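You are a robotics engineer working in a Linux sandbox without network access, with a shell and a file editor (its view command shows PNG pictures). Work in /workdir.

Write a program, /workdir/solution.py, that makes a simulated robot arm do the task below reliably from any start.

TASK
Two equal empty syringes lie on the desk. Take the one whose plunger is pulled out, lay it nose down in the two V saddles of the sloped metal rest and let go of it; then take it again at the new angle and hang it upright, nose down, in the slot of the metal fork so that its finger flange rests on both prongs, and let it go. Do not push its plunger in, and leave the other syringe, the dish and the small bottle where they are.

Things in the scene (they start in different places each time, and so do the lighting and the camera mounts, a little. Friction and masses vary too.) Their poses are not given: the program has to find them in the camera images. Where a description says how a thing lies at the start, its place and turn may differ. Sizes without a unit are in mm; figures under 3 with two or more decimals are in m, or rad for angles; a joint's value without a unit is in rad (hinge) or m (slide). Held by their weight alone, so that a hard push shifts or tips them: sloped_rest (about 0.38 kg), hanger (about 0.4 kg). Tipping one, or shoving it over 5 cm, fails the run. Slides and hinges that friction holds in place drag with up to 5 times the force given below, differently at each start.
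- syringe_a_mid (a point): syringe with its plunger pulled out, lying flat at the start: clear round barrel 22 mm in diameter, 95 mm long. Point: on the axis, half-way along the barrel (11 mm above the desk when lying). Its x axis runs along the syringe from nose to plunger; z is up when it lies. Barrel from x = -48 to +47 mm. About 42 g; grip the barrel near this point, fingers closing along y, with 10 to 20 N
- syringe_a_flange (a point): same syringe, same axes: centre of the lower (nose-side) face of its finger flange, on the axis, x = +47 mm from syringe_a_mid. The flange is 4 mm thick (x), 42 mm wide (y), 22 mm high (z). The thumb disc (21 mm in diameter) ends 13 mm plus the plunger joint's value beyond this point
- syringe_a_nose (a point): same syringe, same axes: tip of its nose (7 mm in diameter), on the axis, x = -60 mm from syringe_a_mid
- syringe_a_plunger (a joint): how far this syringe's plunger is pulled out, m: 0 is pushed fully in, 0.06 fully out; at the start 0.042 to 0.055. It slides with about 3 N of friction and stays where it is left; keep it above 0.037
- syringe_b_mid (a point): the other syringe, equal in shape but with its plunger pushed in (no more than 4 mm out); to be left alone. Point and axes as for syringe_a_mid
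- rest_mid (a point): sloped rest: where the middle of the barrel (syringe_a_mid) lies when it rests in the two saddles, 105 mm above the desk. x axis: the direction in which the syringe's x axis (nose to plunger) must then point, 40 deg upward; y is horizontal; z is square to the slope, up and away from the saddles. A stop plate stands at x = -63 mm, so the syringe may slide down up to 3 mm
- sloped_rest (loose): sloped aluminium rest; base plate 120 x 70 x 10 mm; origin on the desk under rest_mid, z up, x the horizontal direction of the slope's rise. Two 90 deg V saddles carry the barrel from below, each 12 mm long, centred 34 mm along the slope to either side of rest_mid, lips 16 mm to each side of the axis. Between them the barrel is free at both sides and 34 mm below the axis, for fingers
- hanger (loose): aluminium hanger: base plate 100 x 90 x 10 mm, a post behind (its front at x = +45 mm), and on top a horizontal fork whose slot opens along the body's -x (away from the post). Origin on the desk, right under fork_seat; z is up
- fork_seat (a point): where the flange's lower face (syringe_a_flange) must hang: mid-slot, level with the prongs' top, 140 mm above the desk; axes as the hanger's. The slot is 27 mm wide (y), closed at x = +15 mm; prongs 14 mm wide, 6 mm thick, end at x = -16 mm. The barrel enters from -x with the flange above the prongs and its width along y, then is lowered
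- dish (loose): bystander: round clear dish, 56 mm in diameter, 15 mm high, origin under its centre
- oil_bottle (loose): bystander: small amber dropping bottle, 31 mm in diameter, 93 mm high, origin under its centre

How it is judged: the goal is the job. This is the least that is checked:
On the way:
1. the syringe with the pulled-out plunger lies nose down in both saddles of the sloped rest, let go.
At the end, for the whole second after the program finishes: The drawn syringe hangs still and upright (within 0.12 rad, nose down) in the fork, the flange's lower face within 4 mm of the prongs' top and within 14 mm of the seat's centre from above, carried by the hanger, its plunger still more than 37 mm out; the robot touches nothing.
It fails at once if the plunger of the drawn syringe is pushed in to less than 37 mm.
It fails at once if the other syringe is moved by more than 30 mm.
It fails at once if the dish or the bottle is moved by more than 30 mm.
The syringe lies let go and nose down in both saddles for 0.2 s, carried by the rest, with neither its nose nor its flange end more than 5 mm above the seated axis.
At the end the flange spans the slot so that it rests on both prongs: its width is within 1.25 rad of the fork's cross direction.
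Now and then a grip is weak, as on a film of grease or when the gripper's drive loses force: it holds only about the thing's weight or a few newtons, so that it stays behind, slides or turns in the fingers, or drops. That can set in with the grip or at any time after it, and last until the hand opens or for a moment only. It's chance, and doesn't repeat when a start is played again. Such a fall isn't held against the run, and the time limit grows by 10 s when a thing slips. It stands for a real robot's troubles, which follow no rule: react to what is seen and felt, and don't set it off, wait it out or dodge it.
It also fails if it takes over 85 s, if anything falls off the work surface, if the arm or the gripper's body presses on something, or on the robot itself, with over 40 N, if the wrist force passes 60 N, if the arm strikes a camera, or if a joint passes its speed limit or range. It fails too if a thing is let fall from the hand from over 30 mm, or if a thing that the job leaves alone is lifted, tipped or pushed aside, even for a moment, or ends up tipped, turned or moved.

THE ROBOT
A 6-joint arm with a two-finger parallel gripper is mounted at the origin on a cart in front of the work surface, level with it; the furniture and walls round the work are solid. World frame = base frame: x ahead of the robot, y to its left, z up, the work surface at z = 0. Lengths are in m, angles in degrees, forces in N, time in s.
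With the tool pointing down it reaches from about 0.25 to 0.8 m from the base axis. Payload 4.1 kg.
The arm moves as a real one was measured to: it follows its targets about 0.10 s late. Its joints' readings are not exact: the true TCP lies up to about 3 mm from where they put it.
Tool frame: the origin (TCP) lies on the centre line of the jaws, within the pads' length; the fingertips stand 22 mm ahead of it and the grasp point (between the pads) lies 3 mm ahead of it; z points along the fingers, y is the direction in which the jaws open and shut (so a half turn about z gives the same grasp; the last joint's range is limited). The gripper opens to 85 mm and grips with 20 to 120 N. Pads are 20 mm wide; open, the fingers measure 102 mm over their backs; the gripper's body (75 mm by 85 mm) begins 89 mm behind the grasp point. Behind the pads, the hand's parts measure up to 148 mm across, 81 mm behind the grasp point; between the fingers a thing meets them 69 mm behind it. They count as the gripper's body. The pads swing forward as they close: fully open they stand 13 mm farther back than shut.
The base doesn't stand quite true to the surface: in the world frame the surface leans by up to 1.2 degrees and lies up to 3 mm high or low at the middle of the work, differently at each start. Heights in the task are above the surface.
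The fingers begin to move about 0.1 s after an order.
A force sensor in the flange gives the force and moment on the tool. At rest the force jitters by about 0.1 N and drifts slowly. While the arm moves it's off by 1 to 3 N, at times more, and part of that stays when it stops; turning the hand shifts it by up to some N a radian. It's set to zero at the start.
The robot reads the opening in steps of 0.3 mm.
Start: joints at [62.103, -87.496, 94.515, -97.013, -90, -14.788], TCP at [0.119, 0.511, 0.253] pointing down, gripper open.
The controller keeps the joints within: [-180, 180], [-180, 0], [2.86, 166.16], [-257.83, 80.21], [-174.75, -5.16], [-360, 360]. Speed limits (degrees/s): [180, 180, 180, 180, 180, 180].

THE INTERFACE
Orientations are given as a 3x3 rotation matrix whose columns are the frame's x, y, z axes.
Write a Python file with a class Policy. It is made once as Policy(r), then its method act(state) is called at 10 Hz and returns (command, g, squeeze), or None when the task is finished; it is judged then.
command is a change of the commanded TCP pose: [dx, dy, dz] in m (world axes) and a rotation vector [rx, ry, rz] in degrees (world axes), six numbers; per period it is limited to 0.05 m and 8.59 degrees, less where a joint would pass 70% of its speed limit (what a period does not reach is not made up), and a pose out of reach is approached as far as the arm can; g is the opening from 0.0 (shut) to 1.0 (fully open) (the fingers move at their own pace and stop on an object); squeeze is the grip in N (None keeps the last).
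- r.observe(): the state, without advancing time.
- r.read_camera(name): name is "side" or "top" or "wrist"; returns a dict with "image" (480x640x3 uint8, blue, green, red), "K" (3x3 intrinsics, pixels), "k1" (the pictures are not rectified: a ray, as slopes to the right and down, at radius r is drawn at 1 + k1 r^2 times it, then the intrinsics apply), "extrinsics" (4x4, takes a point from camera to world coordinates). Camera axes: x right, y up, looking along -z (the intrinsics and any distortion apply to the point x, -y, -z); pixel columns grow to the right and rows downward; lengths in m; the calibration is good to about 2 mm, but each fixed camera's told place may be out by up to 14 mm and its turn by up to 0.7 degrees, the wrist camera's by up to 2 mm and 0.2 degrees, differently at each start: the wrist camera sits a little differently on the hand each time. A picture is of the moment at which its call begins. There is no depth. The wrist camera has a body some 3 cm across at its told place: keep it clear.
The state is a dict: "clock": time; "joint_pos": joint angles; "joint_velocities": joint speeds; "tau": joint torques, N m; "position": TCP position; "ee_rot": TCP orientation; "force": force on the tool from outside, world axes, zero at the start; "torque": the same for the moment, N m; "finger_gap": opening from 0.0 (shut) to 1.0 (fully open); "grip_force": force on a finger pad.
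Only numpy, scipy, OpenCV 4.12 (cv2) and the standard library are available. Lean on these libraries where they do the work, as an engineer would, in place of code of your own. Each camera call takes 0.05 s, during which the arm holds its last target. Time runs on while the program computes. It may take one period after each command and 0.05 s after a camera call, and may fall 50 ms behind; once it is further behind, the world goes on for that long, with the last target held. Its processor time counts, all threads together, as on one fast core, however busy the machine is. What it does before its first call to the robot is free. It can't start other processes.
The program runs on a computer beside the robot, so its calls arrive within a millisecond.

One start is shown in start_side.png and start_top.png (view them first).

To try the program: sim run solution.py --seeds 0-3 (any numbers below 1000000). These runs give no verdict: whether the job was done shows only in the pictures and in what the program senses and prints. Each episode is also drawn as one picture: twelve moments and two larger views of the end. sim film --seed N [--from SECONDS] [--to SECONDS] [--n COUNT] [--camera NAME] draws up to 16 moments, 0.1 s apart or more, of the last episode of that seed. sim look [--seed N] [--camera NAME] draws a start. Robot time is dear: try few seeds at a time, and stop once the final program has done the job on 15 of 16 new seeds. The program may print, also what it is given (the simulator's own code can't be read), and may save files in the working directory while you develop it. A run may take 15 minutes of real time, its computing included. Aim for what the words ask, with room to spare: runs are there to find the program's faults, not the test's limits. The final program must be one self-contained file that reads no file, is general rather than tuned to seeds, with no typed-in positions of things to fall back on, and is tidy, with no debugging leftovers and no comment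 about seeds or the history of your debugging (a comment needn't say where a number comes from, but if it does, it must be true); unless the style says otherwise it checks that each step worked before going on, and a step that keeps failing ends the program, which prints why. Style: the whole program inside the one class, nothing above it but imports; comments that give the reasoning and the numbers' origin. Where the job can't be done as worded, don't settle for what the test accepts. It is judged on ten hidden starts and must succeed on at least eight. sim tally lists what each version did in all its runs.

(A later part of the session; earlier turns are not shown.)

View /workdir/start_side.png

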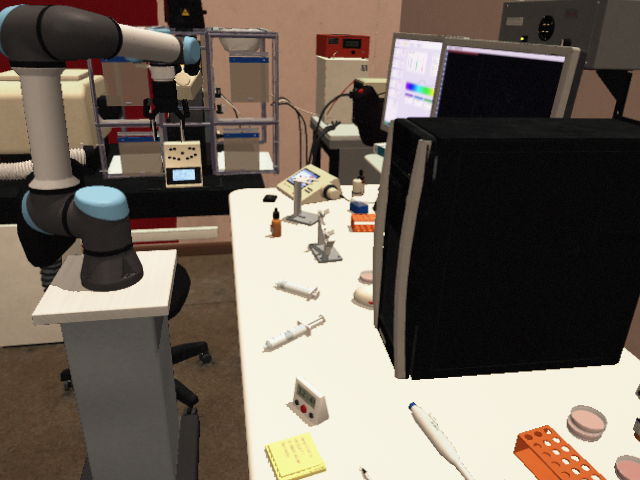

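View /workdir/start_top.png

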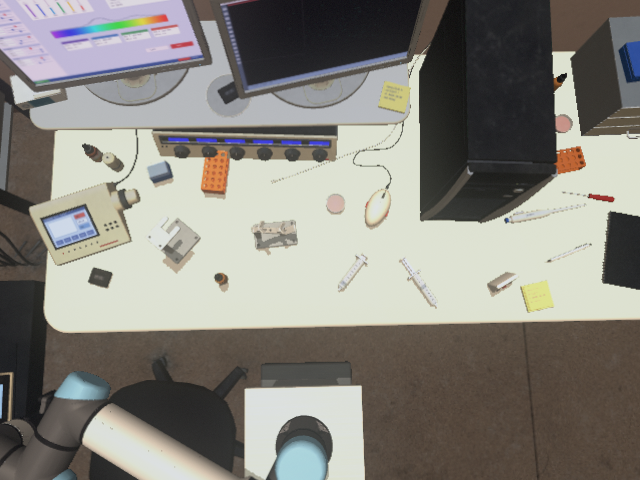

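```bash
cd /workdir; cp solution.py v1.py; cat > solution.py <<'E'
import cv2
import numpy as np
from scipy.optimize import differential_evolution, minimize
from scipy.spatial.transform import Rotation


class Policy:
    """Takes the drawn syringe from the desk to the sloped rest, and from there to the fork.

    Seeing: each thing is a wire model (edges, dark lines, dark screws). The top camera proposes
    places; the wrist camera confirms them and fits the pose. The same fit shows how the syringe
    sits in the fingers, so every placement uses the grip as it is, not as it was meant.

    Moving: the job is a generator that yields one command a period. Heights that matter are
    finished by touch. A step that fails its check raises Trouble; the syringe is then put down
    or found again, and the job goes on from where it lies.

    Poses are 4x4 matrices, lengths m and angles degrees, unless a comment says mm. The tool's x
    axis, the side with the camera, is kept towards the plunger, so that the camera sees the
    flange and the scale.
    """

    EDGE, LINE, SPOT = range(3)
    # The part of the desk that is searched (x from, x to, y from, y to).
    WORK_AREA = (0.33, 0.76, -0.46, 0.48)
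    # Boxes (low corner, high corner) that the arm keeps out of: the computer tower, the shelf with
    # the amplifier, and the monitors. Measured in the fixed cameras' pictures, rounded outwards.
    FURNITURE = np.array([[(0.595, -0.56, 0), (1.2, -0.335, 0.47)],
                          [(0.78, -0.8, 0), (1.2, 0.8, 0.13)],
                          [(0.89, -0.8, 0), (1.2, 0.8, 0.80)]])
    # Boxes round the two fixtures in their own frames: base plate first, then what stands on it.
    BULK = dict(
        rest=np.array([[(-55, -35, 0), (65, 35, 10)], [(-55, -19, 0), (-15, 19, 90)],
                       [(-15, -19, 0), (62, 19, 131)]]) / 1000,
        hanger=np.array([[(-30, -45, 0), (70, 45, 10)], [(45, -14, 0), (60, 14, 140)],
                         [(-16, -28, 134), (60, 28, 143)]]) / 1000)
    # The controller's joint ranges less a margin; the elbow's also keeps it from stretching out.
    JOINT_RANGE = np.array([(-175, -175, 18, -245, -168), (175, -5, 158, 60, -12)])
    CAMERA = np.array([0.074, -0.016, -0.166])  # in the tool frame, from the wrist camera's extrinsics
    TIP = 0.022                                 # fingertips ahead of the TCP
    AJAR = 0.046 / 0.085    # 12 mm of play each side of the barrel, yet slim beside the other syringe
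    SQUEEZE = 20            # the gripper's least, and the most that the barrel should get
    SLOPE = 40              # of the rest
    STANDOFF = 0.046        # this far before the fork's seat the fingertips still clear the prongs
    ATTEMPTS = 6

    class Trouble(Exception):
        """A step did not work."""

    def __init__(self, r):
        cv2.setNumThreads(1)    # all threads' time counts, so more of them only add overhead
        self.r = r
        self.models = self.build_models()
        self.steps = self.job()
        self.state = None
        self.command = None             # the commanded TCP pose
        self.opening = 1.0
        self.fixtures = {}              # poses of the rest and the hanger
        self.top_error = np.zeros(3)    # wrist camera's position of a thing less the top camera's
        self.side_error = 0.0           # tool y at which the wrist camera sees a centred barrel
        self.origin = None              # the syringe's first pose: a place known to be free
        self.held = None                # the syringe's pose in the tool frame while it is gripped
        self.rested = False             # whether it has been seen seated since it left the desk
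        self.hand_turn = 0              # the hand's heading at the fork, from the slot's
        self.way_out = None             # where to back off to while the hand is in the fork

    def act(self, state):
        self.state = state
        if self.command is None:
            self.command = self.tcp()
        try:
            return next(self.steps, None)
        except self.Trouble as trouble:
            self.report(f"giving up: {trouble}")
            return None

    def report(self, text):
        print(f"{self.state['clock']:5.1f} s  {text}")

    # ---------------------------------------------------------------- the job

    def job(self):
        top = self.snap("top")
        for name in ("hanger", "rest"):
            found = self.scan(top, self.models[name], self.WORK_AREA, 0.0025, range(0, 360, 5), 3)
            guess = yield from self.locate_fixture(name, [pose for _, pose in found])
            self.top_error[:2] = np.clip(self.fixtures[name][:2, 3] - guess[:2, 3], -0.03, 0.03)
        place = "desk"
        pose = self.origin = yield from self.find_on_desk(top)
        for attempt in range(self.ATTEMPTS):
            try:
                if attempt:
                    place, pose = yield from self.recover()
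                if place == "desk":
                    yield from self.take_from_desk(pose)
                    yield from self.lay_in_rest()
                    place, pose = "rest", (yield from self.find_in_rest())
                if place == "rest":
                    yield from self.take_from_rest(pose)
                    yield from self.bring_to_fork()
                    yield from self.hang()
                    pose = yield from self.find_in_fork()
                if not self.hangs_well(pose):
                    yield from self.take_from_fork(pose)
                    yield from self.hang()
                    if not self.hangs_well((yield from self.find_in_fork())):
                        raise self.Trouble("the syringe does not hang in the seat")
                self.report("done: the syringe hangs in the fork")
                return
            except self.Trouble as trouble:
                self.report(f"trouble: {trouble}")
        raise self.Trouble(f"all {self.ATTEMPTS} attempts failed")

    def locate_fixture(self, name, guesses):
        """Fits a fixture to two wrist views and returns the guess that led to it."""
        model = self.models[name]
        for guess in guesses:
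            aim, yaw = guess[:3, 3] + self.top_error + (0, 0, 0.07), self.heading(guess)
            # From the top the rest's two ends look alike, so the hand takes the nearer heading
            # and the close view tries every quarter turn.
            yaw += 180 * (abs((yaw - self.heading(self.command) + 180) % 360 - 180) > 90)
            first = yield from self.look_from([self.viewpoint(aim, yaw + turn, 12, 0.35) for turn in (0, -40, 40)])
            yaws = [yaw + quarter + turn for quarter in range(0, 360, 90) for turn in range(-8, 9, 2)]
            pose = self.scan(first, model, self.around(aim, 0.04), 0.001, yaws, 1, spot_sigma=2.5)[0][1]
            # The slanted view gives the height. The fork is seen as the hand will enter it, so the
            # camera's mounting error cancels; the rest from one side, where it hides fewer screws.
            aim, yaw = pose[:3, 3] + (0, 0, 0.08), self.heading(pose)
            turns = (0, -15, -30, -45) if name == "hanger" else (-35, -50, -65, -80)
            second = yield from self.look_from([self.viewpoint(aim, yaw + turn, 38, 0.33) for turn in turns])
            pose, score = self.fit(model, [first, second], pose, (10, 10, 14, 1.5, 1.5, 4))
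            self.report(f"{name}: {self.describe(pose)}, match {score:.2f}")
            if score > 0.35:    # true fits score above 0.5
                self.fixtures[name] = pose
                return guess
        raise self.Trouble(f"the {name} was not found")

    def find_on_desk(self, top, lost_at=None):
        """The pose of the lying syringe whose plunger rod shows behind its flange."""
        def rank(candidate):
            # The fixtures' posts and their shadows also make pairs of long edges.
            score, pose = candidate
            return score - 0.1 * any(self.distance(pose, f) < 0.1 for f in self.fixtures.values())

        height = self.fixtures["rest"][2, 3] + 0.011
        found = self.scan(top, self.models["outline"], self.WORK_AREA, 0.0025, range(0, 360, 5), 8,
                          height=height, pale=True)
        guesses = [pose for _, pose in sorted(found, key=rank, reverse=True)[:4]]
        if lost_at is not None:
            guesses.insert(1, self.pose((*lost_at[:2, 3], height), yaw=self.heading(lost_at)))
        model = self.models["flat"]
        for guess in guesses:
            aim, yaw = self.at(guess, (0.025, 0, 0)) + self.top_error, self.heading(guess)
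            view = yield from self.look_from([self.viewpoint(aim, yaw + turn, 0, 0.35) for turn in (0, 45, -45, 180)])
            for _, pose in self.scan(view, model, self.around(aim, 0.09), 0.001, range(0, 360, 3), 3,
                                     height=height, pale=True):
                pose, score = self.fit(model, [view], pose, (5, 4, 14, 0, 0, 3))
                rod, rim = (self.match(self.models[part], [view], pose[None])[0] for part in ("rod", "rim"))
                self.report(f"syringe: {self.describe(pose)}, match {score:.2f}, rod {rod:.2f}, flange {rim:.2f}")
                if score > 0.3 and rod > 0.3 and rim > 0.15:
                    return pose
        raise self.Trouble("the drawn syringe was not found on the desk")

    def take_from_desk(self, lying):
        def desk_grip(lean, along):
            # The pads' lowest corner stays 2 mm above the desk, 9 mm under the barrel's axis.
            angle = np.radians(abs(lean))
            return self.grip(lean, along, (0.009 - 0.010 * np.sin(angle)) / np.cos(angle))

        def room(grip):
            hand = lying @ grip
            return min(self.clearance([hand, self.raised(hand, 0.15), self.seat() @ grip]),
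                       0.027 + self.room_by_fixtures(hand))

        # Upright fingers hold deepest. Leaning over the plunger keeps the wrist from the computer
        # at the rest; a grip off the middle frees a syringe that fell beside a fixture.
        grip = self.first_clear([desk_grip(lean, along) for along in (0, -0.03, 0.03)
                                 for lean in (0, 10, 20, 30, -15)], room)
        self.rested, self.opening = False, self.AJAR
        yield from self.travel(self.raised(lying @ grip, 0.16))
        view = yield from self.look_from([self.raised(lying @ grip, 0.07)])
        lying, score = self.fit(self.models["flat"], [view], lying, (4, 4, 8, 0, 0, 2))
        if score < 0.25:
            raise self.Trouble("the syringe is not under the hand")
        yield from self.move(self.raised(lying @ grip, 0.001))
        # The pads swing about 2.5 mm forward as they close from AJAR; 4 mm keeps them off the desk.
        if (yield from self.feel_down(0.010)):
            yield from self.move(self.raised(self.tcp(), 0.004))
        yield from self.close_on(lying)
        yield from self.lift_off()
        self.side_error = self.held[1, 3]

    def lay_in_rest(self):
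        def target():
            if not self.suits_rest():
                raise self.Trouble("this grip does not fit between the saddles")
            # The roll is kept as the hand has it: the round barrel sits in the saddles at any roll.
            return self.holding_at(self.seat() @ self.pose(roll=-self.present_grip()[3]))

        yield from self.carry(lambda: self.raised(target(), 0.085))
        yield from self.move(self.raised(target(), 0.025))
        yield from self.measure_grip()
        yield from self.move(self.raised(target(), 0.005), speed=0.1)
        yield from self.feel_down(0.008, 1.5)
        yield from self.release()
        yield from self.move(self.command @ self.pose((0, 0, -0.04)))

    def find_in_rest(self):
        view = yield from self.look_from([self.raised(self.seat() @ self.slope_grip(), 0.055)])
        pose, score = self.fit(self.models["steep"], [view], self.seat(), (9, 4, 5, 30, 5, 4))
        ends = self.at(np.linalg.inv(self.seat()) @ pose, [(-0.060, 0, 0), (0.047, 0, 0)])
        self.report(f"in the rest: nose and flange {np.round(1000 * ends[:, 2], 1)} mm high, match {score:.2f}")
        if score < 0.27:
            raise self.Trouble("the syringe is not in the rest")
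        self.rested = self.rested or ends[:, 2].max() < 0.0035
        return pose

    def take_from_rest(self, seated):
        def room(turn):
            return self.clearance([self.hung(self.STANDOFF, lift) @ self.slope_grip(turn) for lift in (0.005, 0.06)])

        # The slot may open away from the robot, so that entering it squarely is out of reach. The
        # hand then comes in turned, and grips rolled by as much, so the flange ends up square.
        self.hand_turn = self.first_clear((0, -6, -12, -18, -24, -30), room)
        roll = self.offset(self.seat(), seated)[3]
        target = seated @ self.slope_grip(np.clip(roll + self.hand_turn, -30, 30) - roll)
        yield from self.move(target @ self.pose((0, 0, -0.045)))
        yield from self.move(target, speed=0.15)
        yield from self.close_on(seated)
        yield from self.lift_off()
        if not self.rested:
            raise self.Trouble("the syringe did not lie in both saddles")

    def bring_to_fork(self):
        def entry(lift):
            # Slid towards the flange, or leaning more, the fingers would not pass under the prongs.
            lean, along, depth, _ = self.present_grip()
            if not (30 < lean < 46 and -0.015 < along < 0.003 and depth > 0.003):
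                raise self.Trouble("this grip does not fit under the prongs")
            return self.at_fork(self.STANDOFF, lift)

        yield from self.carry(lambda: entry(0.06))
        yield from self.move(entry(0.005))
        yield from self.measure_grip()
        yield from self.move(entry(0.005))

    def take_from_fork(self, hanging):
        target = hanging @ self.slope_grip(self.hand_turn - self.offset(self.hung(), hanging)[3])
        self.way_out = target @ self.pose((0, 0, -0.06))
        yield from self.move(self.way_out)
        yield from self.move(target, speed=0.1)
        yield from self.close_on(hanging)
        yield from self.move(self.raised(self.command, 0.005))

    def hang(self):
        self.way_out = self.at_fork(self.STANDOFF, 0.005)
        yield from self.move(self.at_fork(0, 0.005), speed=0.08)
        yield from self.measure_grip()
        syringe = np.linalg.inv(self.fixtures["hanger"]) @ self.tcp() @ self.held
        flange = self.at(syringe, (0.047, 0, 0)) - (0, 0, 0.140)
        if np.hypot(*flange[:2]) > 0.009 or flange[2] < -0.004 or syringe[2, 0] < np.cos(np.radians(20)):
            raise self.Trouble("the flange is not over the prongs")
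        yield from self.feel_down(flange[2] + 0.004, 1.5)
        yield from self.release()
        yield from self.move(self.command @ self.pose((0, 0, -0.06)), speed=0.1)
        self.way_out = None

    def find_in_fork(self):
        view = yield from self.look_from([self.hung() @ self.slope_grip(self.hand_turn) @ self.pose((0, 0, -0.06))])
        pose, score = self.fit(self.models["steep"], [view], self.hung(), (6, 4, 16, 30, 6, 4))
        self.report(f"in the fork: off by {self.offset(self.hung(), pose).round(1)} (mm, degrees), match {score:.2f}")
        if score < 0.27:
            raise self.Trouble("the syringe is not in the fork")
        return pose

    def hangs_well(self, pose):
        """The task's limits (4 mm, 14 mm, 0.12 rad), the last two with room for the fit's error."""
        change = self.offset(self.hung(), pose)
        return abs(change[0]) < 4 and np.hypot(*change[1:3]) < 9 and np.hypot(*change[4:]) < 5

    # ---------------------------------------------------------------- after a slip

    def recover(self):
        """Empties the hand and finds the syringe again; returns where it is and its pose."""
        if self.held is None:
            yield from self.release()
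        if self.way_out is not None:
            yield from self.move(self.way_out, speed=0.08)
            self.way_out = None
        if self.held is not None:
            yield from self.put_down()
        lost_at = self.tcp()
        near = [name for name, pose in self.fixtures.items() if self.distance(lost_at, pose) < 0.13]
        # At 0.25 the fingertips pass over a syringe in the rest or in the fork (top at about 0.21).
        yield from self.move(self.raised(self.command, max(0.25 - self.command[2, 3], 0)))
        for name, place, find, over in (("rest", "rest", self.find_in_rest, self.seat()),
                                        ("hanger", "fork", self.find_in_fork, self.hung(self.STANDOFF))):
            if name in near and (name == "rest" or self.rested):
                hand = over @ self.slope_grip(self.hand_turn if name == "hanger" else 0)
                yield from self.move(self.raised(hand, 0.24 - hand[2, 3]))
                try:
                    return place, (yield from find())
                except self.Trouble as trouble:
                    self.report(trouble)
                    yield from self.move(self.raised(self.command, 0.24 - self.command[2, 3]))
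        for name in near:    # the falling syringe may have shifted it
            yield from self.locate_fixture(name, [self.fixtures[name]] * 2)
        # Drawn back behind the desk's edge, the arm hides nothing from the top camera.
        aside = (0.26, np.copysign(0.27, self.command[1, 3]), 0.25)
        yield from self.move(self.pose(aside, yaw=self.heading(self.command), roll=180))
        return "desk", (yield from self.find_on_desk(self.snap("top"), lost_at))

    def put_down(self):
        """Lays a badly held syringe in the rest if it fits and is nearer, else where it first lay."""
        def hand_over(spot, tilt):
            hand = spot @ self.pose(pitch=tilt - lean) @ np.linalg.inv(self.held) @ self.pose(roll=0)
            return self.raised(hand, spot[2, 3] + 0.04 - self.lowest(hand @ self.held)[2])

        yield from self.measure_grip(strict=False)
        if self.suits_rest() and (self.rested or self.distance(self.command, self.seat())
                                  < self.distance(self.command, self.origin)):
            yield from self.lay_in_rest()
            return
        # The hand tilts as far as there is room for to level the syringe, in either direction
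        # along its old footprint (whose middle is 25 mm from the barrel's).
        lean, _, _, roll = self.present_grip()
        spots = [self.origin, self.origin @ self.pose((0.05, 0, 0), yaw=180)]
        options = [(spot, hand_over(spot @ self.pose(roll=0), np.clip(lean, -most, most)))
                   for most in (55, 40, 25, 0) for spot in spots]
        spot, hand = self.first_clear(options, lambda option: min(
            self.clearance([option[1], self.raised(option[1], -0.04)]),
            0.02 + self.room_by_fixtures(self.raised(option[1], -0.04))))
        if self.distance(hand, self.command) > 0.03:
            # High enough for a syringe that dangles by one end to pass over the fixtures.
            yield from self.move(self.raised(self.command, max(0.26 - self.command[2, 3], 0)))
            yield from self.move(self.raised(hand, 0.26 - hand[2, 3]))
            yield from self.measure_grip(strict=False)
        yield from self.move(self.raised(hand, spot[2, 3] + 0.04 - self.lowest(hand @ self.held)[2]), speed=0.2)
        yield from self.measure_grip(strict=False)
        yield from self.lower_to_desk(spot)
        yield from self.release()

    def lower_to_desk(self, spot):
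        """Sets the low end on the desk, then swings the hand down round it: the barrel turns in the pads."""
        def above_desk(hand):
            tips = self.at(hand, [(x, y, self.TIP) for x in (-0.01, 0.01) for y in (-0.032, 0.032)])
            return self.raised(hand, max(spot[2, 3] - 0.008 - tips[:, 2].min(), 0))

        syringe = self.tcp() @ self.held
        end, pivot = self.lowest(syringe), self.at(self.tcp(), (0, 0, 0.01))
        end_x = (end - syringe[:3, 3]) @ syringe[:3, 0]
        landing = self.at(spot, (end_x, 0, 0.002))
        yield from self.move(above_desk(self.pose(landing - end) @ self.command), speed=0.08)
        arm, flat = pivot - end, -np.sign(end_x) * spot[:3, 0]
        rise = np.degrees(np.arctan2(arm[2], arm @ flat))
        for angle in np.radians(np.arange(rise - 12, -6, -12).clip(0)):
            swung = np.linalg.norm(arm) * (np.cos(angle) * flat + (0, 0, np.sin(angle)))
            shift = landing + swung - self.at(self.command, (0, 0, 0.01))
            yield from self.move(above_desk(self.pose(shift) @ self.command), speed=0.08)

    def lowest(self, syringe):
        """The lower of the syringe's two ends, on its axis."""
        return min(self.at(syringe, [(-0.055, 0, 0), (0.108, 0, 0)]), key=lambda end: end[2])

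    # ---------------------------------------------------------------- grips

    def seat(self):
        """The syringe's pose in the rest."""
        return self.fixtures["rest"] @ self.pose((0, 0, 0.105), pitch=-self.SLOPE)

    def hung(self, back=0.0, lift=0.0):
        """The syringe's pose in the fork (middle 140 - 47 mm high), or on the way in.

        The way in slopes down along the fingers, so they stay the same distance under the prongs.
        """
        height = 0.093 + lift + back * np.tan(np.radians(self.SLOPE))
        return self.fixtures["hanger"] @ self.pose((-back, 0, height), pitch=-90)

    def at_fork(self, back, lift):
        return self.holding_at(self.hung(back, lift) @ self.pose(roll=self.hand_turn - self.present_grip()[3]))

    def holding_at(self, pose):
        """The TCP pose that brings the held syringe to a pose."""
        return pose @ np.linalg.inv(self.held)

    def grip(self, lean, along, depth, roll=0.0):
        """The TCP's pose in the syringe's frame.

        The fingers lean over the plunger, cross the axis at x = along with their tips depth
        beyond it, and are rolled round it.
        """
        pose = self.pose(roll=roll) @ self.pose((along, 0, 0), pitch=lean, roll=180)
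        return pose @ self.pose((0, -self.side_error, depth - self.TIP))

    def slope_grip(self, roll=0.0):
        """Upright fingers on the sloping syringe.

        With the syringe upright they point 40 degrees down: steep enough for the hand to stay
        over the other things, flat enough to pass about 12 mm under the prongs.
        """
        return self.grip(self.SLOPE, -0.002, 0.016, roll)

    def present_grip(self):
        """Lean, along, depth and roll of the grip as it was last seen."""
        axis, middle = self.held[:3, 0], self.held[:3, 3]
        along = -middle[0] / axis[0]
        return (np.degrees(np.arctan2(-axis[2], axis[0])), along, self.TIP - middle[2] - along * axis[2],
                np.degrees(np.arctan2(-self.held[1, 2], -self.held[1, 1])))

    def suits_rest(self):
        """Whether the fingers fit in the 56 mm between the saddles, and the arm by the furniture."""
        lean, along, depth, roll = self.present_grip()
        if not (-20 < lean < 50 and 0.001 < depth < 0.030):
            return False
        angle = np.radians(lean)
        tips, half = along - depth * np.sin(angle), 0.010 / np.cos(angle)
        return (max(abs(along) + half, abs(tips) + 0.010) < 0.026
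                and self.clearance(self.holding_at(self.seat() @ self.pose(roll=-roll))) > 0)

    def close_on(self, syringe):
        yield from self.wait(1)
        self.opening = 0.0
        yield from self.fingers_still()
        if not 0.017 < self.gap() < 0.026:    # the soft pads read about 20 mm on the 22 mm barrel
            raise self.Trouble(f"the fingers shut to {1000 * self.gap():.0f} mm, not on the barrel")
        self.held = np.linalg.inv(self.tcp()) @ syringe

    def lift_off(self):
        """Lifts 40 mm and looks at the grip. A grip that goes weak so low down is let go of at once."""
        start = self.command
        for command in self.move(self.raised(start, 0.04), speed=0.1):
            if self.state["grip_force"] < 0.4 * self.SQUEEZE:
                yield from self.move(start, speed=0.1)
                yield from self.release()
                raise self.Trouble("the grip went weak")
            yield command
        yield from self.measure_grip()

    def release(self):
        self.held, self.opening = None, self.AJAR
        yield from self.fingers_still()

    def fingers_still(self):
        yield from self.wait(3)
        for _ in range(20):
            before = self.gap()
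            yield from self.wait(1)
            if abs(self.gap() - before) < 0.0005:
                return

    def measure_grip(self, strict=True):
        """Updates the syringe's pose in the hand from the wrist camera."""
        def fit_near(guess):
            steep = (np.linalg.inv(self.tcp()) @ guess)[2, 0] < -0.34    # leaning over 20 degrees
            return self.fit(self.models["steep" if steep else "flat"], [view], guess, (5, 3, 5, 8, 6, 1.5))

        view = yield from self.look()
        expected = self.tcp() @ self.held
        pose, score = fit_near(expected)
        if score < 0.5:
            # Between flat pads it can slide and turn only in their plane: search all of that.
            lean, along, across = (a.ravel() for a in np.meshgrid(
                np.arange(-120, 76, 3), np.arange(-0.045, 0.043, 0.0025), np.arange(-0.012, 0.0181, 0.003)))
            turned = self.poses(np.c_[0 * lean, 0 * lean, 0 * lean, 0 * lean, -lean, 0 * lean])
            shifted = self.poses(np.c_[-1000 * along, 0 * lean, 1000 * across, np.zeros((len(lean), 3))])
            guesses = (self.tcp() @ self.pose((0, self.side_error, 0.01), roll=180) @ turned @ shifted
                       @ self.pose(roll=-self.present_grip()[3]))
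            scores = self.match(self.models["steep"], [view], guesses, "soft")
            for _ in range(5):
                best = np.argmax(scores)
                scores[(abs(lean - lean[best]) < 7) & (abs(along - along[best]) < 0.006)] = -1
                other, other_score = fit_near(guesses[best])
                if other_score > score + 0.03:
                    pose, score = other, other_score
        change = self.offset(expected, pose)
        self.report(f"in hand {change.round(1)} {score:.2f} {self.state['grip_force']:.1f}")
        if score > 0.22:
            self.held = np.linalg.inv(self.tcp()) @ pose
            if np.linalg.norm(change[:3]) > 5 or abs(change[4]) > 5:
                self.report(f"the syringe moved in the fingers by {change.round(1)} (mm, degrees)")
        elif strict:
            raise self.Trouble("the syringe cannot be made out between the fingers")

    # ---------------------------------------------------------------- moving

    def gap(self):
        return 0.085 * self.state["finger_gap"]

    def tcp(self):
        pose = np.eye(4)
        pose[:3, :3], pose[:3, 3] = self.state["ee_rot"], self.state["position"]
        return pose

    def step_to(self, pose):
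        turn = Rotation.from_matrix(pose[:3, :3] @ self.command[:3, :3].T).as_rotvec(degrees=True)
        yield np.r_[pose[:3, 3] - self.command[:3, 3], turn], self.opening, self.SQUEEZE
        self.command = pose
        if self.held is not None and self.gap() < 0.014:
            self.held = None
            raise self.Trouble("the syringe slipped out of the fingers")

    def wait(self, periods):
        for _ in range(periods):
            yield from self.step_to(self.command)

    def route(self, start, goal, pace):
        """A straight way: a function from shares of it to poses. pace gives the share of the turn."""
        # Large turns keep the heading within -90..270, which keeps the last joint in its range.
        first, last = ((self.heading(pose) + 90) % 360 - 90 for pose in (start, goal))
        short = (last - first + 180) % 360 - 180
        turn = short if abs(short) < 30 else last - first
        begin = Rotation.from_matrix(start[:3, :3])
        tilt = (begin.inv() * Rotation.from_euler("z", -turn, degrees=True)
                * Rotation.from_matrix(goal[:3, :3])).as_rotvec()

        def poses(shares):
            out = np.tile(np.eye(4), (len(shares), 1, 1))
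            out[:, :3, :3] = (Rotation.from_rotvec(np.outer(pace(shares), (0, 0, turn)), degrees=True) * begin
                              * Rotation.from_rotvec(np.outer(pace(shares), tilt))).as_matrix()
            out[:, :3, 3] = start[:3, 3] + np.outer(shares, goal[:3, 3] - start[:3, 3])
            return out
        return poses

    def move(self, goal, speed=0.35, share=1.0):
        """Goes a share of the straight way to a pose, turning evenly, late or early as room allows."""
        shares = np.linspace(0, share, 25)
        routes = [self.route(self.command, goal, pace)
                  for pace in (lambda s: s, lambda s: s ** 3, lambda s: 1 - (1 - s) ** 3)]
        route = self.first_clear(routes, lambda route: self.clearance(route(shares)), 0.015)
        poses = route(shares)
        if self.clearance(poses) < min(self.clearance(self.command), 0) - 0.02:
            raise self.Trouble("the way is blocked or out of reach")
        # 78 and 110 degrees/s stay under the controller's 85.9 and 126, so no command is cut short.
        turns = Rotation.from_matrix(poses[:, :3, :3])
        joints = np.unwrap(self.arm(poses)[0], period=360, axis=0)
        spans = np.max([np.linalg.norm(np.diff(poses[:, :3, 3], axis=0), axis=1) / speed,
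                        np.degrees((turns[1:] * turns[:-1].inv()).magnitude()) / 78,
                        np.abs(np.diff(joints, axis=0)).max(axis=1) / 110], axis=0)
        times = np.r_[0, np.cumsum(spans)]
        if times[-1] > 1e-4:
            speeds = np.convolve(np.ones(int(np.ceil(times[-1] / 0.1))), np.ones(4))    # ramps of 0.4 s
            for pose in route(np.interp(np.cumsum(speeds) / speeds.sum() * times[-1], times, shares)):
                yield from self.step_to(pose)

    def travel(self, goal):
        """Moves the empty hand, first rising for a long way until the fingertips clear the fork."""
        if self.distance(goal, self.command) > 0.08 and self.command[2, 3] < 0.17:
            yield from self.move(self.raised(self.command, 0.18 - self.command[2, 3]))
        yield from self.move(goal)

    def carry(self, goal):
        """Takes the syringe to goal(), which depends on the grip and objects to a bad one.

        It looks at the grip 0.12 m short, where a dangling syringe can't yet strike the fixture.
        """
        if self.distance(goal(), self.command) > 0.03:
            # At 0.21 the nose passes over the rest's upper saddle (0.13).
            yield from self.move(self.raised(self.command, max(0.21 - self.command[2, 3], 0)))
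            way = self.distance(goal(), self.command)
            if way > 0.16:
                yield from self.move(goal(), share=1 - 0.12 / way)
                yield from self.measure_grip()
        yield from self.move(goal())
        yield from self.measure_grip()

    def feel_down(self, reach, threshold=2.5):
        """Sinks at 5 mm/s until something pushes back, and says whether it did.

        So slowly the force reading wanders by about 1 N, and the stiff desk's push stays under 20 N.
        """
        yield from self.wait(2)
        zero = self.state["force"][2]
        for _ in range(round(reach / 0.0005)):
            yield from self.step_to(self.raised(self.command, -0.0005))
            if self.state["force"][2] - zero > threshold:
                yield from self.step_to(self.raised(self.command, 0.0007))    # the arm follows late
                return True
        return False

    def look_from(self, poses):
        yield from self.travel(self.first_clear(poses, self.clearance))
        return (yield from self.look())

    def look(self):
        yield from self.wait(2)    # lets the arm catch up and settle
        return self.snap("wrist")

    def viewpoint(self, aim, yaw, tilt, distance):
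        """The TCP pose from which a point shows above the fingers in the wrist picture."""
        return (self.pose(aim, yaw=yaw, pitch=-tilt, roll=180)
                @ self.pose(distance * np.array([0.10, -0.03, -1]) - self.CAMERA))

    @staticmethod
    def arm(poses):
        """Joint angles and the three wrist joints' places for TCP poses, elbow up.

        The lengths are a UR5e's, which reproduce this arm's readings; the last includes the tool.
        """
        shoulder, upper, fore, d4, d5, d6 = 0.1625, 0.425, 0.3922, 0.1333, 0.0997, 0.286
        x, y, z, tcp = (poses[:, :3, i] for i in range(4))
        wrist3 = tcp - d6 * z
        q1 = np.arctan2(wrist3[:, 1], wrist3[:, 0]) - np.arcsin(np.minimum(d4 / np.hypot(*wrist3[:, :2].T), 1))
        out, left = np.c_[np.cos(q1), np.sin(q1), 0 * q1], np.c_[-np.sin(q1), np.cos(q1), 0 * q1]
        q5 = -np.arccos(np.clip((z * left).sum(1), -0.9999, 0.9999))
        axis5 = np.cross(z, left) / -np.sin(q5)[:, None]
        wrist2 = wrist3 - d5 * axis5
        wrist1 = wrist2 - d4 * left
        r, h = (wrist1 * out).sum(1), wrist1[:, 2] - shoulder
        q3 = np.arccos(np.clip((r * r + h * h - upper ** 2 - fore ** 2) / (2 * upper * fore), -1, 1))
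        q2 = -np.arctan2(h, r) - np.arctan2(fore * np.sin(q3), upper + fore * np.cos(q3))
        q4 = np.arctan2(-(axis5 * out).sum(1), -axis5[:, 2]) - q2 - q3
        q4 = (q4 + 1.5 * np.pi) % (2 * np.pi) - 1.5 * np.pi
        q6 = np.arctan2(-(axis5 * y).sum(1), (axis5 * x).sum(1))
        return np.degrees(np.c_[q1, q2, q3, q4, q5, q6]), np.stack([wrist1, wrist2, wrist3], axis=1)

    def hand_balls(self):
        """Balls (x, y, z, radius) round the flange, the body, the camera, the knuckles and the fingers."""
        return np.array([(0, 0, -0.19, 0.05), (0, 0, -0.12, 0.055), (*self.CAMERA, 0.028)]
                        + [(0, side * 0.045, -0.08, 0.028) for side in (-1, 1)]
                        + [(0, side * 0.025, z, 0.010) for side in (-1, 1) for z in (0.012, -0.01, -0.035)])

    @staticmethod
    def room_by_boxes(centres, radii, boxes):
        return min((np.linalg.norm(centres - centres.clip(low, high), axis=-1) - radii).min() for low, high in boxes)

    def room_by_fixtures(self, hand):
        balls = self.hand_balls()
        return min(self.room_by_boxes(self.at(np.linalg.inv(pose) @ hand, balls[:, :3]), balls[:, 3], self.BULK[name])
                   for name, pose in self.fixtures.items())

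    def clearance(self, poses):
        """The least distance of wrist, hand and syringe from the furniture; negative out of reach."""
        poses = np.reshape(poses, (-1, 4, 4))
        joints, wrists = self.arm(poses)
        balls = self.hand_balls()
        if self.held is not None:
            balls = np.vstack([balls, [(*self.at(self.held, (x, 0, 0)), 0.012) for x in (-0.055, 0.11)]])
        centres = balls[:, :3] @ poses[:, :3, :3].transpose(0, 2, 1) + poses[:, None, :3, 3]
        room = self.room_by_boxes(np.concatenate([wrists, centres], axis=1),
                                  np.r_[0.07, 0.062, 0.062, balls[:, 3]], self.FURNITURE)
        excess = np.maximum(self.JOINT_RANGE[0] - joints[:, :5], joints[:, :5] - self.JOINT_RANGE[1]).max()
        return room if excess < 0 else min(room, 0) - 0.003 * excess

    @staticmethod
    def first_clear(options, room, enough=0.03):
        """The first option with enough room, or else the one with the most."""
        rooms = []
        for option in options:
            rooms.append(room(option))
            if rooms[-1] > enough:
                return option
        return options[np.argmax(rooms)]

    # ---------------------------------------------------------------- seeing

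    def build_models(self):
        """Wire models in mm, as points with a direction, a kind, a weight and a radius.

        The main sizes are the task's. The screws, the scale, the plunger rod and the places of the
        plates were triangulated from wrist pictures; the syringe's rounded edges show slightly
        inside their nominal places. A point with a radius is on the outline of a round part.
        """
        def run(a, b, step, kind=self.EDGE, weight=1.0, radius=0.0):
            a, b = np.array(a, float), np.array(b, float)
            length = np.linalg.norm(b - a)
            n = max(1, round(length / step))
            return [[*(a + (b - a) * (i + 0.5) / n), *((b - a) / length), kind, weight, radius] for i in range(n)]

        def outline(corners, z, step):
            return [row for a, b in zip(corners, corners[1:]) for row in run((*a, z), (*b, z), step)]

        def plate(x0, x1, y):
            return outline([(x0, y), (x1, y), (x1, -y), (x0, -y), (x0, y)], 10, 8)

        def screws(points):
            return [[*point, 1, 0, 0, self.SPOT, 4.0, 0] for point in points]

        def pack(rows):
            rows = np.array(rows, np.float32)
            return dict(point=rows[:, :3] / 1000, tangent=rows[:, 3:6], kind=rows[:, 6].astype(int),
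                        weight=rows[:, 7] / rows[:, 7].clip(0).sum(), radius=rows[:, 8] / 1000)

        hanger = (plate(-30, 70, 45)
                  + outline([(-9, 27.5), (59.5, 27.5), (59.5, -27.5), (-9, -27.5)], 140, 8)
                  + outline([(-9, 13.5), (15, 13.5), (15, -13.5), (-9, -13.5)], 140, 6)
                  + screws([(x, y, 11.2) for x in (-20, 60) for y in (-36, 36)])
                  + screws([(51.4, y, 142.5) for y in (-18, 18)]))
        rest = plate(-55, 65, 35) + screws([(x, y, 11.2) for x in (-45, 55) for y in (-26, 26)] + [(13.7, 0, 74.6)])
        barrel, nose, rod, rim, back, beyond, scale = ([] for _ in range(7))
        for side in (-1, 1):
            barrel += run((-47, 0, 0), (46, 0, 0), 7, radius=10.65 * side)
            nose += run((-60, 0, 0), (-52, 0, 0), 4, radius=3.5 * side)
            rod += run((56, 6.65 * side, 0), (98, 6.65 * side, 0), 5)
            # The flange shows its rim from above, and its back face from the plunger's side.
            for x in (47.2, 50.8):
                rim += run((x, 9 * side, 10.7), (x, 21 * side, 10.7), 4)
            rim += run((47, 21 * side, 10.7), (51, 21 * side, 10.7), 4)
            back += run((47.8, 9 * side, 10.8), (47.8, 20 * side, 10.8), 3)
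            back += run((50, 20.3 * side, -10), (50, 20.3 * side, 10), 4)
            back += run((50, 10 * side, -10.8), (50, 20 * side, -10.8), 3)
            # Edges that run on past the ends count against a syringe.
            beyond += run((-85, 0, 0), (-57, 0, 0), 7, weight=-1, radius=11 * side)
            beyond += run((120, 0, 0), (141, 0, 0), 7, weight=-1, radius=9 * side)
        for i in range(8):
            half = 2 if i % 2 else 4
            scale += run((10 * i - 36, -half, 11.2), (10 * i - 36, half, 11.2), 2, self.LINE, 1.5)
        return dict(hanger=pack(hanger), rest=pack(rest), rod=pack(rod), rim=pack(rim),
                    outline=pack(barrel + nose + rod + rim + beyond),
                    flat=pack(barrel + nose + rod + rim + scale),
                    steep=pack(barrel + rod + back + scale))

    @staticmethod
    def features(image, spot_sigma):
        """Maps of edges and of dark lines (each cos, sin of twice the normal's angle) and of dark spots.

        They come from the log image and level off near 1, so a faint edge in the shade counts
        about as much as a shadow's hard one. The small constants keep the noise out.
        """
        def blur(a, sigma):
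            return cv2.GaussianBlur(a, (0, 0), sigma)

        def derivative(a, dx, dy):
            return cv2.Sobel(a, -1, dx, dy, scale=1 / 8 if dx + dy == 1 else 1 / 4)

        def hessian(sigma):
            smooth = blur(grey, sigma)
            xx, yy, xy = (derivative(smooth, *order) * sigma ** 2 for order in ((2, 0), (0, 2), (1, 1)))
            slope = cv2.magnitude(derivative(smooth, 1, 0), derivative(smooth, 0, 1)) * sigma
            return xx + yy, xx - yy, 2 * xy, slope

        colour, mean = cv2.log(image.astype(np.float32) + 12), np.full((1, 3), 1 / 3)
        grey, colour = cv2.transform(colour, mean), blur(colour, 0.7)
        gx, gy = derivative(colour, 1, 0), derivative(colour, 0, 1)
        cos, sin = cv2.transform(gx * gx - gy * gy, mean), cv2.transform(2 * gx * gy, mean)
        energy = cv2.magnitude(cos, sin)
        gain = 1 / (blur(energy, 1.5) + 0.5 * energy + 0.012 ** 2)
        maps = [cos * gain, sin * gain]
        trace, cos, sin, slope = hessian(0.9)
        split = cv2.magnitude(cos, sin) + 1e-6
        energy = np.maximum((trace + split) / 2 - 0.7 * slope, 0) ** 2    # a step's dark side is no line
        gain = energy / (blur(energy, 1.5) + 0.4 * energy + 0.012 ** 2) / split
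        maps += [cos * gain, sin * gain]
        trace, cos, sin, _ = hessian(spot_sigma)
        spot = np.maximum((trace - cv2.magnitude(cos, sin)) / 2, 0)
        return maps + [spot / (spot + 0.05)]

    def snap(self, camera):
        """A picture. The wrist's gets its feature maps, stacked by kind and blank where the hand shows."""
        view = dict(self.r.read_camera(camera))
        if camera == "wrist":
            half = self.gap() / 2
            tip = self.TIP - 0.013 * self.state["finger_gap"] ** 2.6    # the pads swing back as they open
            boxes = [((-0.03, 0.01), (-0.04, 0.04), (-0.1, -0.086))]
            for side in (-1, 1):
                boxes += [((-0.01, 0.01), (side * (half + 0.001), side * (half + 0.0085)), (-0.07, tip)),
                          ((-0.02, 0.02), (side * (half + 0.004), side * (half + 0.035)), (-0.1, tip - 0.085))]
            free = np.ones(view["image"].shape[:2], np.uint8)
            for box in boxes:
                corners = self.at(self.tcp(), np.stack(np.meshgrid(*box), -1).reshape(-1, 3))
                cv2.fillConvexPoly(free, cv2.convexHull(self.project(view, corners).astype(np.int32)), 0)
            free = cv2.erode(free, np.ones((7, 7), np.uint8))
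            maps = [m * free for m in self.features(view["image"], 3.2)]
            stack = np.vstack([np.dstack(maps[:2]), np.dstack(maps[2:4]), np.dstack([maps[4], 0 * maps[4]])])
            view["sharp"], view["soft"] = (cv2.GaussianBlur(stack, (0, 0), sigma) for sigma in (0.6, 2.5))
        return view

    @staticmethod
    def project(view, points):
        camera = view["extrinsics"]
        q = (points - camera[:3, 3]) @ camera[:3, :3]
        slopes = q[..., :2] * (1, -1) / np.maximum(-q[..., 2:], 0.01)
        bend = 1 + view["k1"] * np.minimum((slopes ** 2).sum(-1, keepdims=True), 2)
        return slopes * bend * view["K"].diagonal()[:2] + view["K"][:2, 2]

    def scan(self, view, model, area, pixel, yaws, count, spot_sigma=1.0, height=0.0, pale=False):
        """The best (score, pose) pairs for a level thing anywhere in an area of the desk.

        The picture is warped to a plan at each of the model's heights, where trying all places at
        one heading is a sum of shifted maps. pale leaves out edges beside black things.
        """
        margin = int((np.linalg.norm(model["point"][:, :2], axis=1).max() + 0.005) / pixel) + 1
        nx, ny = int((area[1] - area[0]) / pixel), int((area[3] - area[2]) / pixel)
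        x, y = np.meshgrid(area[0] + pixel * np.arange(-margin, nx + margin),
                           area[2] + pixel * np.arange(-margin, ny + margin))
        levels = np.round(model["point"][:, 2], 2)
        plans, directed = {}, {}
        for z in np.unique(levels):
            uv = self.project(view, np.dstack([x, y, np.full_like(x, z + height)])).astype(np.float32)
            plan = cv2.remap(view["image"], uv, None, cv2.INTER_LINEAR, borderMode=cv2.BORDER_REPLICATE)
            grey = cv2.cvtColor(plan, cv2.COLOR_BGR2GRAY)
            black = cv2.blur((grey < 0.33 * np.median(grey)).astype(np.float32), (int(0.03 / pixel),) * 2) > 0.15
            plans[z] = [cv2.GaussianBlur(m, (0, 0), 0.7) * ~(black & pale) for m in self.features(plan, spot_sigma)]
        best, best_yaw = np.full((ny, nx), -1, np.float32), np.zeros((ny, nx))
        points = model["point"] + np.outer(model["radius"], (0, 1, 0))
        normals = np.degrees(np.arctan2(model["tangent"][:, 1], model["tangent"][:, 0])) + 90
        for yaw in yaws:
            cells = np.round(self.at(self.pose(yaw=yaw), points)[:, :2] / pixel).astype(int) + margin
            sectors = np.round((normals + yaw) / 10).astype(int) % 18
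            total = np.zeros((ny, nx), np.float32)
            for (i, j), z, kind, sector, weight in zip(cells, levels, model["kind"], sectors, model["weight"]):
                if (z, kind, sector) not in directed:
                    maps, angle = plans[z][2 * kind:], np.radians(20 * sector)
                    directed[z, kind, sector] = maps[0] if kind == self.SPOT else cv2.addWeighted(
                        maps[0], np.cos(angle), maps[1], np.sin(angle), 0)
                cv2.scaleAdd(directed[z, kind, sector][j:j + ny, i:i + nx], float(weight), total, total)
            best_yaw[total > best] = yaw
            np.maximum(best, total, out=best)
        found = []
        for _ in range(count):
            _, score, _, (i, j) = cv2.minMaxLoc(best)
            found.append((score, self.pose((area[0] + i * pixel, area[2] + j * pixel, height), yaw=best_yaw[j, i])))
            cv2.circle(best, (i, j), int(0.03 / pixel), -1, -1)
        return found

    def match(self, model, views, poses, maps="sharp"):
        """For each pose, the mean response of the wrist views' features at the model's points."""
        total = 0
        for view in views:
            in_camera = (np.linalg.inv(view["extrinsics"]) @ poses).astype(np.float32)
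            turn, place = in_camera[:, :3, :3], in_camera[:, :3, 3:]
            sideways = np.cross(turn[:, :, 0], place[:, :, 0])    # square to the axis and the line of sight
            sideways /= np.linalg.norm(sideways, axis=1, keepdims=True)
            x, y, z = (turn @ model["point"].T + place + sideways[:, :, None] * model["radius"]).transpose(1, 0, 2)
            tx, ty, tz = (turn @ model["tangent"].T).transpose(1, 0, 2)
            depth = np.maximum(-z, 0.01)
            x, y = x / depth, -y / depth
            dx, dy = tx + x * tz, -ty + y * tz
            (fx, _, cx), (_, fy, cy) = view["K"][:2].tolist()
            bend = 1 + float(view["k1"]) * np.minimum(x * x + y * y, 2)
            u, v = x * bend * fx + cx, y * bend * fy + cy
            rows = len(view["image"])
            u[(v < 2) | (v > rows - 3)] = -9    # off the picture, not on the next map of the stack
            seen = cv2.remap(view[maps], u, v + (rows * model["kind"]).astype(np.float32), cv2.INTER_LINEAR)
            aligned = (seen[..., 0] * (dy * dy - dx * dx) - seen[..., 1] * 2 * dx * dy) / (dx * dx + dy * dy + 1e-9)
            total = total + np.where(model["kind"] == self.SPOT, seen[..., 0], aligned) @ model["weight"]
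        return total / len(views)

    def fit(self, model, views, guess, spread):
        """The best pose near a guess, and its score. spread bounds the offset from the guess; 0 fixes a part."""
        spread = np.array(spread, float)
        free = np.flatnonzero(spread)
        bounds, zero = np.c_[-spread[free], spread[free]], np.zeros(len(free))

        def moved(x):
            return guess @ self.poses(x @ np.eye(6)[free])

        def cost(x, maps):
            # The slight pull towards the guess settles what the picture leaves open.
            return 0.01 * ((x / spread[free]) ** 2).sum(axis=1) - self.match(model, views, moved(x), maps)

        def cost_and_slope(x):
            probes = 0.15 * np.eye(len(x))    # wide enough to bridge remap's steps of 1/32 pixel
            costs = cost(np.vstack([x, x + probes, x - probes]), "sharp")
            return costs[0], (costs[1:len(x) + 1] - costs[len(x) + 1:]) / 0.3

        coarse = differential_evolution(lambda x: cost(x.T, "soft"), bounds, x0=zero, popsize=15, maxiter=40, tol=0,
                                        strategy="randtobest1bin", recombination=0.9, vectorized=True,
                                        updating="deferred", polish=False, rng=0)
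        fine = min((minimize(cost_and_slope, x, jac=True, method="L-BFGS-B", bounds=bounds, options=dict(maxfun=40))
                    for x in (coarse.x, zero)), key=lambda result: result.fun)
        poses = moved(fine.x[None])
        return poses[0], self.match(model, views, poses)[0]

    # ---------------------------------------------------------------- poses

    @staticmethod
    def pose(position=(0, 0, 0), yaw=0.0, pitch=0.0, roll=0.0):
        pose = np.eye(4)
        pose[:3, :3] = Rotation.from_euler("ZYX", (yaw, pitch, roll), degrees=True).as_matrix()
        pose[:3, 3] = position
        return pose

    @staticmethod
    def poses(offsets):
        """Poses from rows of shift (mm) and rotation vector (degrees)."""
        poses = np.tile(np.eye(4), (len(offsets), 1, 1))
        poses[:, :3, :3] = Rotation.from_rotvec(offsets[:, 3:], degrees=True).as_matrix()
        poses[:, :3, 3] = offsets[:, :3] / 1000
        return poses

    @staticmethod
    def offset(reference, pose):
        """A pose's shift (mm) and rotation vector (degrees) in the frame of another."""
        change = np.linalg.inv(reference) @ pose
        return np.r_[1000 * change[:3, 3], Rotation.from_matrix(change[:3, :3]).as_rotvec(degrees=True)]

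    @staticmethod
    def at(pose, points):
        return np.asarray(points) @ pose[:3, :3].T + pose[:3, 3]

    @staticmethod
    def heading(pose):
        return np.degrees(np.arctan2(pose[1, 0], pose[0, 0]))

    @staticmethod
    def distance(a, b):
        """Between two poses, seen from above."""
        return np.linalg.norm(a[:2, 3] - b[:2, 3])

    @staticmethod
    def around(point, reach):
        return point[0] - reach, point[0] + reach, point[1] - reach, point[1] + reach

    def raised(self, pose, height):
        return self.pose((0, 0, height)) @ pose

    def describe(self, pose):
        return f"at {np.round(1000 * pose[:3, 3])} mm, heading {self.heading(pose):.0f}"
E
cat > mock.py <<'E'
"""kinematic dry run of the planner: perfect vision, random layouts"""
import numpy as np, sys, solution, io, contextlib
from scipy.spatial.transform import Rotation as Rot
class M(solution.Policy):
    def snap(s,c): return {}
    def nm(s,m): return [n for n in s.models if s.models[n] is m][0]
    def scan(s,view,model,*a,**k):
        n=s.nm(model);return [(1,s.truth.get(n,s.truth['s']))]
    def fit(s,model,views,g,sp): return g,.6
    def match(s,*a): return [1]
    def first_clear(s,o,room,enough=.03):
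        r=solution.Policy.first_clear(o,room,enough)
        if len(o)==15: s.choice=[i for i,x in enumerate(o) if x is r][0]
        return r
rng=np.random.default_rng(int(sys.argv[1]));res=[]
for k in range(int(sys.argv[2])):
    p=M(None);U=rng.uniform
    while 1:
        S=p.pose((U(.41,.58),U(-.41,-.03),.011),yaw=U(-180,180));R=p.pose((U(.41,.66),U(-.09,.17),0),yaw=U(88,122));H=p.pose((U(.43,.65),U(.17,.43),0),yaw=U(112,148))
        pts=p.at(S,[(-.06,0,0),(0,0,0),(.115,0,0)])
        if p.room_by_boxes(pts,0,p.FURNITURE)>.03 and np.linalg.norm(pts[:,:2]-R[:2,3],axis=1).min()>.1 and p.distance(R,H)>.16 and pts[:,0].min()>.35: break
    p.truth=dict(s=S,rest=R,hanger=H);T=p.pose((.119,.511,.253),yaw=77,roll=180);t=0;gap=1;mc=1;mq=0;Q=[];mf=1
    o=io.StringIO()
    with contextlib.redirect_stdout(o):
      while 1:
        out=p.act(dict(clock=t,position=T[:3,3].copy(),ee_rot=T[:3,:3].copy(),force=np.zeros(3),finger_gap=gap,grip_force=20))
        if out is None: break
        c,g,_=out;T[:3,3]+=c[:3];T[:3,:3]=Rot.from_rotvec(c[3:],degrees=True).as_matrix()@T[:3,:3];gap=max(g,.24);t+=.1
        cl=p.clearance(T)
        if cl<mc: mc,tm=cl,t
        Q.append(p.arm(T[None])[0][0]);mq=max(mq,np.linalg.norm(c[3:]))
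    Q=np.unwrap(Q,period=360,axis=0);ok='done' in o.getvalue() and 'trouble' not in o.getvalue()
    res.append((ok,t,mc,mq,np.abs(np.diff(Q,axis=0)).max(),np.abs(Q[:,5]).max(),p.hand_turn,getattr(p,'choice',-1)))
    if not ok or mc<.005: print(k,'S',p.describe(S),'R',p.describe(R),'H',p.describe(H),round(mc,3),round(tm,1),round(t,1),res[-1][-2:],[l for l in o.getvalue().split('\n') if 'trouble' in l or 'giving' in l][:2])
res=np.array(res,float);print(res.min(0).round(3),res.mean(0).round(3),res.max(0).round(3),np.unique(res[:,6],return_counts=True),np.unique(res[:,7],return_counts=True))
E
time python3 mock.py 0 200
```

```text
2 S at [ 561. -324.   11.] mm, heading 44 R at [431. 126.   0.] mm, heading 115 H at [483. 398.   0.] mm, heading 114 -0.001 7.3 26.0 (0, 9) ['  7.5 s  trouble: the way is blocked or out of reach', ' 11.2 s  trouble: the way is blocked or out of reach']
7 S at [ 561. -324.   11.] mm, heading -135 R at [482.  62.   0.] mm, heading 107 H at [608. 316.   0.] mm, heading 122 0.001 7.8 85.7 (0, 13) [' 14.7 s  trouble: this grip does not fit between the saddles', ' 28.9 s  trouble: this grip does not fit between the saddles']
9 S at [ 521. -306.   11.] mm, heading 73 R at [646. -57.   0.] mm, heading 117 H at [443. 269.   0.] mm, heading 127 -0.003 5.1 31.1 (0, 3) []
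10 S at [ 579. -290.   11.] mm, heading -114 R at [630. 121.   0.] mm, heading 111 H at [641. 411.   0.] mm, heading 139 -0.007 19.6 68.0 (0, 9) [' 14.0 s  trouble: this grip does not fit between the saddles', ' 24.8 s  trouble: this grip does not fit between the saddles']
11 S at [ 556. -316.   11.] mm, heading -129 R at [578.  96.   0.] mm, heading 94 H at [517. 407.   0.] mm, heading 132 0.012 7.7 24.4 (0, 13) ['  7.9 s  trouble: the way is blocked or out of reach', ' 11.2 s  trouble: the way is blocked or out of reach']
21 S at [ 528. -285.   11.] mm, heading -117 R at [579.   4.   0.] mm, heading 99 H at [638. 222.   0.] mm, heading 130 0.002 8.7 104.9 (0, 13) [' 17.4 s  trouble: this grip does not fit between the saddles', ' 34.9 s  trouble: this grip does not fit between the saddles']
35 S at [ 558. -290.   11.] mm, heading 3 R at [559.  98.   0.] mm, heading 93 H at [492. 360.   0.] mm, heading 132 0.003 48.0 64.0 (0, 9) [' 12.0 s  trouble: this grip does not fit between the saddles', ' 22.4 s  trouble: this grip does not fit between the saddles']
41 S at [ 483. -358.   11.] mm, heading 59 R at [597. -47.   0.] mm, heading 111 H at [508. 408.   0.] mm, heading 139 0.012 5.3 64.8 (0, 8) [' 12.8 s  trouble: this grip does not fit between the saddles', ' 23.2 s  trouble: this grip does not fit between the saddles']
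42 S at [ 539. -365.   11.] mm, heading -91 R at [612.  27.   0.] mm, heading 118 H at [562. 375.   0.] mm, heading 119 -0.004 7.5 24.4 (0, 13) ['  7.9 s  trouble: the way is blocked or out of reach', ' 11.2 s  trouble: the way is blocked or out of reach']
57 S at [ 516. -336.   11.] mm, heading 68 R at [600. -70.   0.] mm, heading 101 H at [502. 318.   0.] mm, heading 136 -0.008 5.0 67.5 (0, 13) [' 13.0 s  trouble: this grip does not fit between the saddles', ' 23.9 s  trouble: this grip does not fit between the saddles']
80 S at [ 553. -301.   11.] mm, heading 8 R at [637.  93.   0.] mm, heading 95 H at [643. 259.   0.] mm, heading 142 0.0 27.6 64.4 (0, 9) [' 12.4 s  trouble: this grip does not fit between the saddles', ' 22.8 s  trouble: this grip does not fit between the saddles']
84 S at [ 495. -284.   11.] mm, heading -55 R at [650. -47.   0.] mm, heading 91 H at [497. 337.   0.] mm, heading 122 -0.003 14.0 33.0 (0, 0) []
86 S at [ 522. -208.   11.] mm, heading -30 R at [498. -79.   0.] mm, heading 121 H at [447. 177.   0.] mm, heading 120 0.002 4.7 31.6 (0, 1) []
92 S at [ 504. -399.   11.] mm, heading -105 R at [522.  46.   0.] mm, heading 92 H at [531. 373.   0.] mm, heading 137 0.002 8.5 36.3 (0, 3) []
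94 S at [ 575. -309.   11.] mm, heading 58 R at [600. -52.   0.] mm, heading 118 H at [541. 419.   0.] mm, heading 144 -0.022 19.2 69.6 (0, 13) [' 13.6 s  trouble: this grip does not fit between the saddles', ' 24.8 s  trouble: this grip does not fit between the saddles']
96 S at [ 419. -401.   11.] mm, heading 26 R at [607. -72.   0.] mm, heading 99 H at [513. 404.   0.] mm, heading 135 -0.007 5.2 31.6 (0, 1) []
105 S at [ 534. -198.   11.] mm, heading -171 R at [497. -88.   0.] mm, heading 99 H at [533. 264.   0.] mm, heading 131 0.03 6.7 29.4 (0, 13) [' 13.6 s  trouble: this grip does not fit between the saddles']
110 S at [ 508. -368.   11.] mm, heading -87 R at [608.   9.   0.] mm, heading 120 H at [513. 427.   0.] mm, heading 136 0.015 8.8 70.2 (0, 6) [' 13.7 s  trouble: this grip does not fit between the saddles', ' 25.0 s  trouble: this grip does not fit between the saddles']
114 S at [ 534. -270.   11.] mm, heading -85 R at [648. -84.   0.] mm, heading 109 H at [434. 269.   0.] mm, heading 123 -0.007 8.2 70.6 (0, 7) [' 13.1 s  trouble: this grip does not fit between the saddles', ' 24.6 s  trouble: this grip does not fit between the saddles']
115 S at [ 550. -342.   11.] mm, heading -115 R at [649. -36.   0.] mm, heading 103 H at [467. 254.   0.] mm, heading 124 -0.005 7.2 24.4 (0, 13) ['  7.9 s  trouble: the way is blocked or out of reach', ' 11.2 s  trouble: the way is blocked or out of reach']
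121 S at [ 447. -391.   11.] mm, heading 116 R at [653. -57.   0.] mm, heading 117 H at [589. 365.   0.] mm, heading 126 -0.004 5.6 32.4 (0, 2) []
124 S at [ 530. -273.   11.] mm, heading -113 R at [586.  51.   0.] mm, heading 112 H at [440. 215.   0.] mm, heading 124 0.017 5.4 64.6 (0, 5) [' 13.1 s  trouble: this grip does not fit between the saddles', ' 23.4 s  trouble: this grip does not fit between the saddles']
129 S at [ 561. -280.   11.] mm, heading 23 R at [443. -76.   0.] mm, heading 117 H at [458. 205.   0.] mm, heading 136 -0.004 14.8 104.7 (0, 5) [' 13.2 s  trouble: this grip does not fit between the saddles', ' 31.5 s  trouble: this grip does not fit between the saddles']
135 S at [ 524. -322.   11.] mm, heading 75 R at [527. -82.   0.] mm, heading 90 H at [495. 195.   0.] mm, heading 137 0.013 39.7 66.6 (0, 12) [' 12.6 s  trouble: this grip does not fit between the saddles', ' 23.4 s  trouble: this grip does not fit between the saddles']
146 S at [ 448. -243.   11.] mm, heading 19 R at [596. -38.   0.] mm, heading 117 H at [616. 320.   0.] mm, heading 117 0.0 5.4 31.6 (0, 1) []
165 S at [ 521. -360.   11.] mm, heading 107 R at [613. -54.   0.] mm, heading 119 H at [538. 407.   0.] mm, heading 143 -0.015 9.3 86.6 (0, 12) [' 16.1 s  trouble: this grip does not fit between the saddles', ' 30.2 s  trouble: this grip does not fit between the saddles']
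171 S at [ 495. -373.   11.] mm, heading -129 R at [579. -28.   0.] mm, heading 109 H at [546. 308.   0.] mm, heading 144 0.009 5.1 5.6 (0, -1) ['  5.6 s  giving up: the way is blocked or out of reach']
180 S at [ 542. -275.   11.] mm, heading 37 R at [608. 152.   0.] mm, heading 112 H at [548. 382.   0.] mm, heading 126 0.041 46.1 66.7 (0, 9) [' 12.7 s  trouble: this grip does not fit between the saddles', ' 23.5 s  trouble: this grip does not fit between the saddles']
183 S at [ 496. -142.   11.] mm, heading -22 R at [518. -41.   0.] mm, heading 107 H at [477. 332.   0.] mm, heading 147 0.05 4.9 28.9 (0, 11) [' 12.7 s  trouble: this grip does not fit between the saddles']
188 S at [ 427. -239.   11.] mm, heading -69 R at [658. -67.   0.] mm, heading 106 H at [479. 351.   0.] mm, heading 129 0.03 4.3 4.5 (0, -1) ['  4.5 s  giving up: the way is blocked or out of reach']
189 S at [ 444. -395.   11.] mm, heading 23 R at [605. -41.   0.] mm, heading 119 H at [505. 308.   0.] mm, heading 135 -0.01 5.2 31.6 (0, 1) []
191 S at [ 524. -391.   11.] mm, heading -115 R at [566.  20.   0.] mm, heading 98 H at [569. 400.   0.] mm, heading 129 0.02 7.3 24.5 (0, 13) ['  8.0 s  trouble: the way is blocked or out of reach', ' 11.3 s  trouble: the way is blocked or out of reach']
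195 S at [ 486. -284.   11.] mm, heading -100 R at [585. -87.   0.] mm, heading 91 H at [555. 245.   0.] mm, heading 122 0.015 4.9 5.6 (0, -1) ['  5.6 s  giving up: the way is blocked or out of reach']
198 S at [ 530. -342.   11.] mm, heading 74 R at [507.  48.   0.] mm, heading 110 H at [573. 233.   0.] mm, heading 129 -0.003 7.1 67.7 (0, 13) [' 12.7 s  trouble: this grip does not fit between the saddles', ' 23.7 s  trouble: this grip does not fit between the saddles']
[ 0.00000e+00  4.50000e+00 -2.20000e-02  6.50000e+00  6.42700e+00
  1.23764e+02 -2.40000e+01 -1.00000e+00] [ 8.70000e-01  3.45910e+01  4.10000e-02  7.59400e+00  8.87900e+00
  1.75316e+02 -1.14000e+00  1.50000e+00] [1.00000e+00 1.04900e+02 1.38000e-01 8.01400e+00 1.09130e+01 3.19115e+02
 0.00000e+00 1.30000e+01] (array([-24., -18., -12.,  -6.,   0.]), array([  1,   4,   7,   8, 180])) (array([-1.,  0.,  1.,  2.,  3.,  4.,  5.,  6.,  7.,  8.,  9., 11., 12.,
       13.]), array([  3, 139,  20,   7,   4,   4,   2,   1,   1,   1,   5,   1,   2,
        10]))

real	0m26.274s
user	0m26.770s
sys	0m0.056s
```

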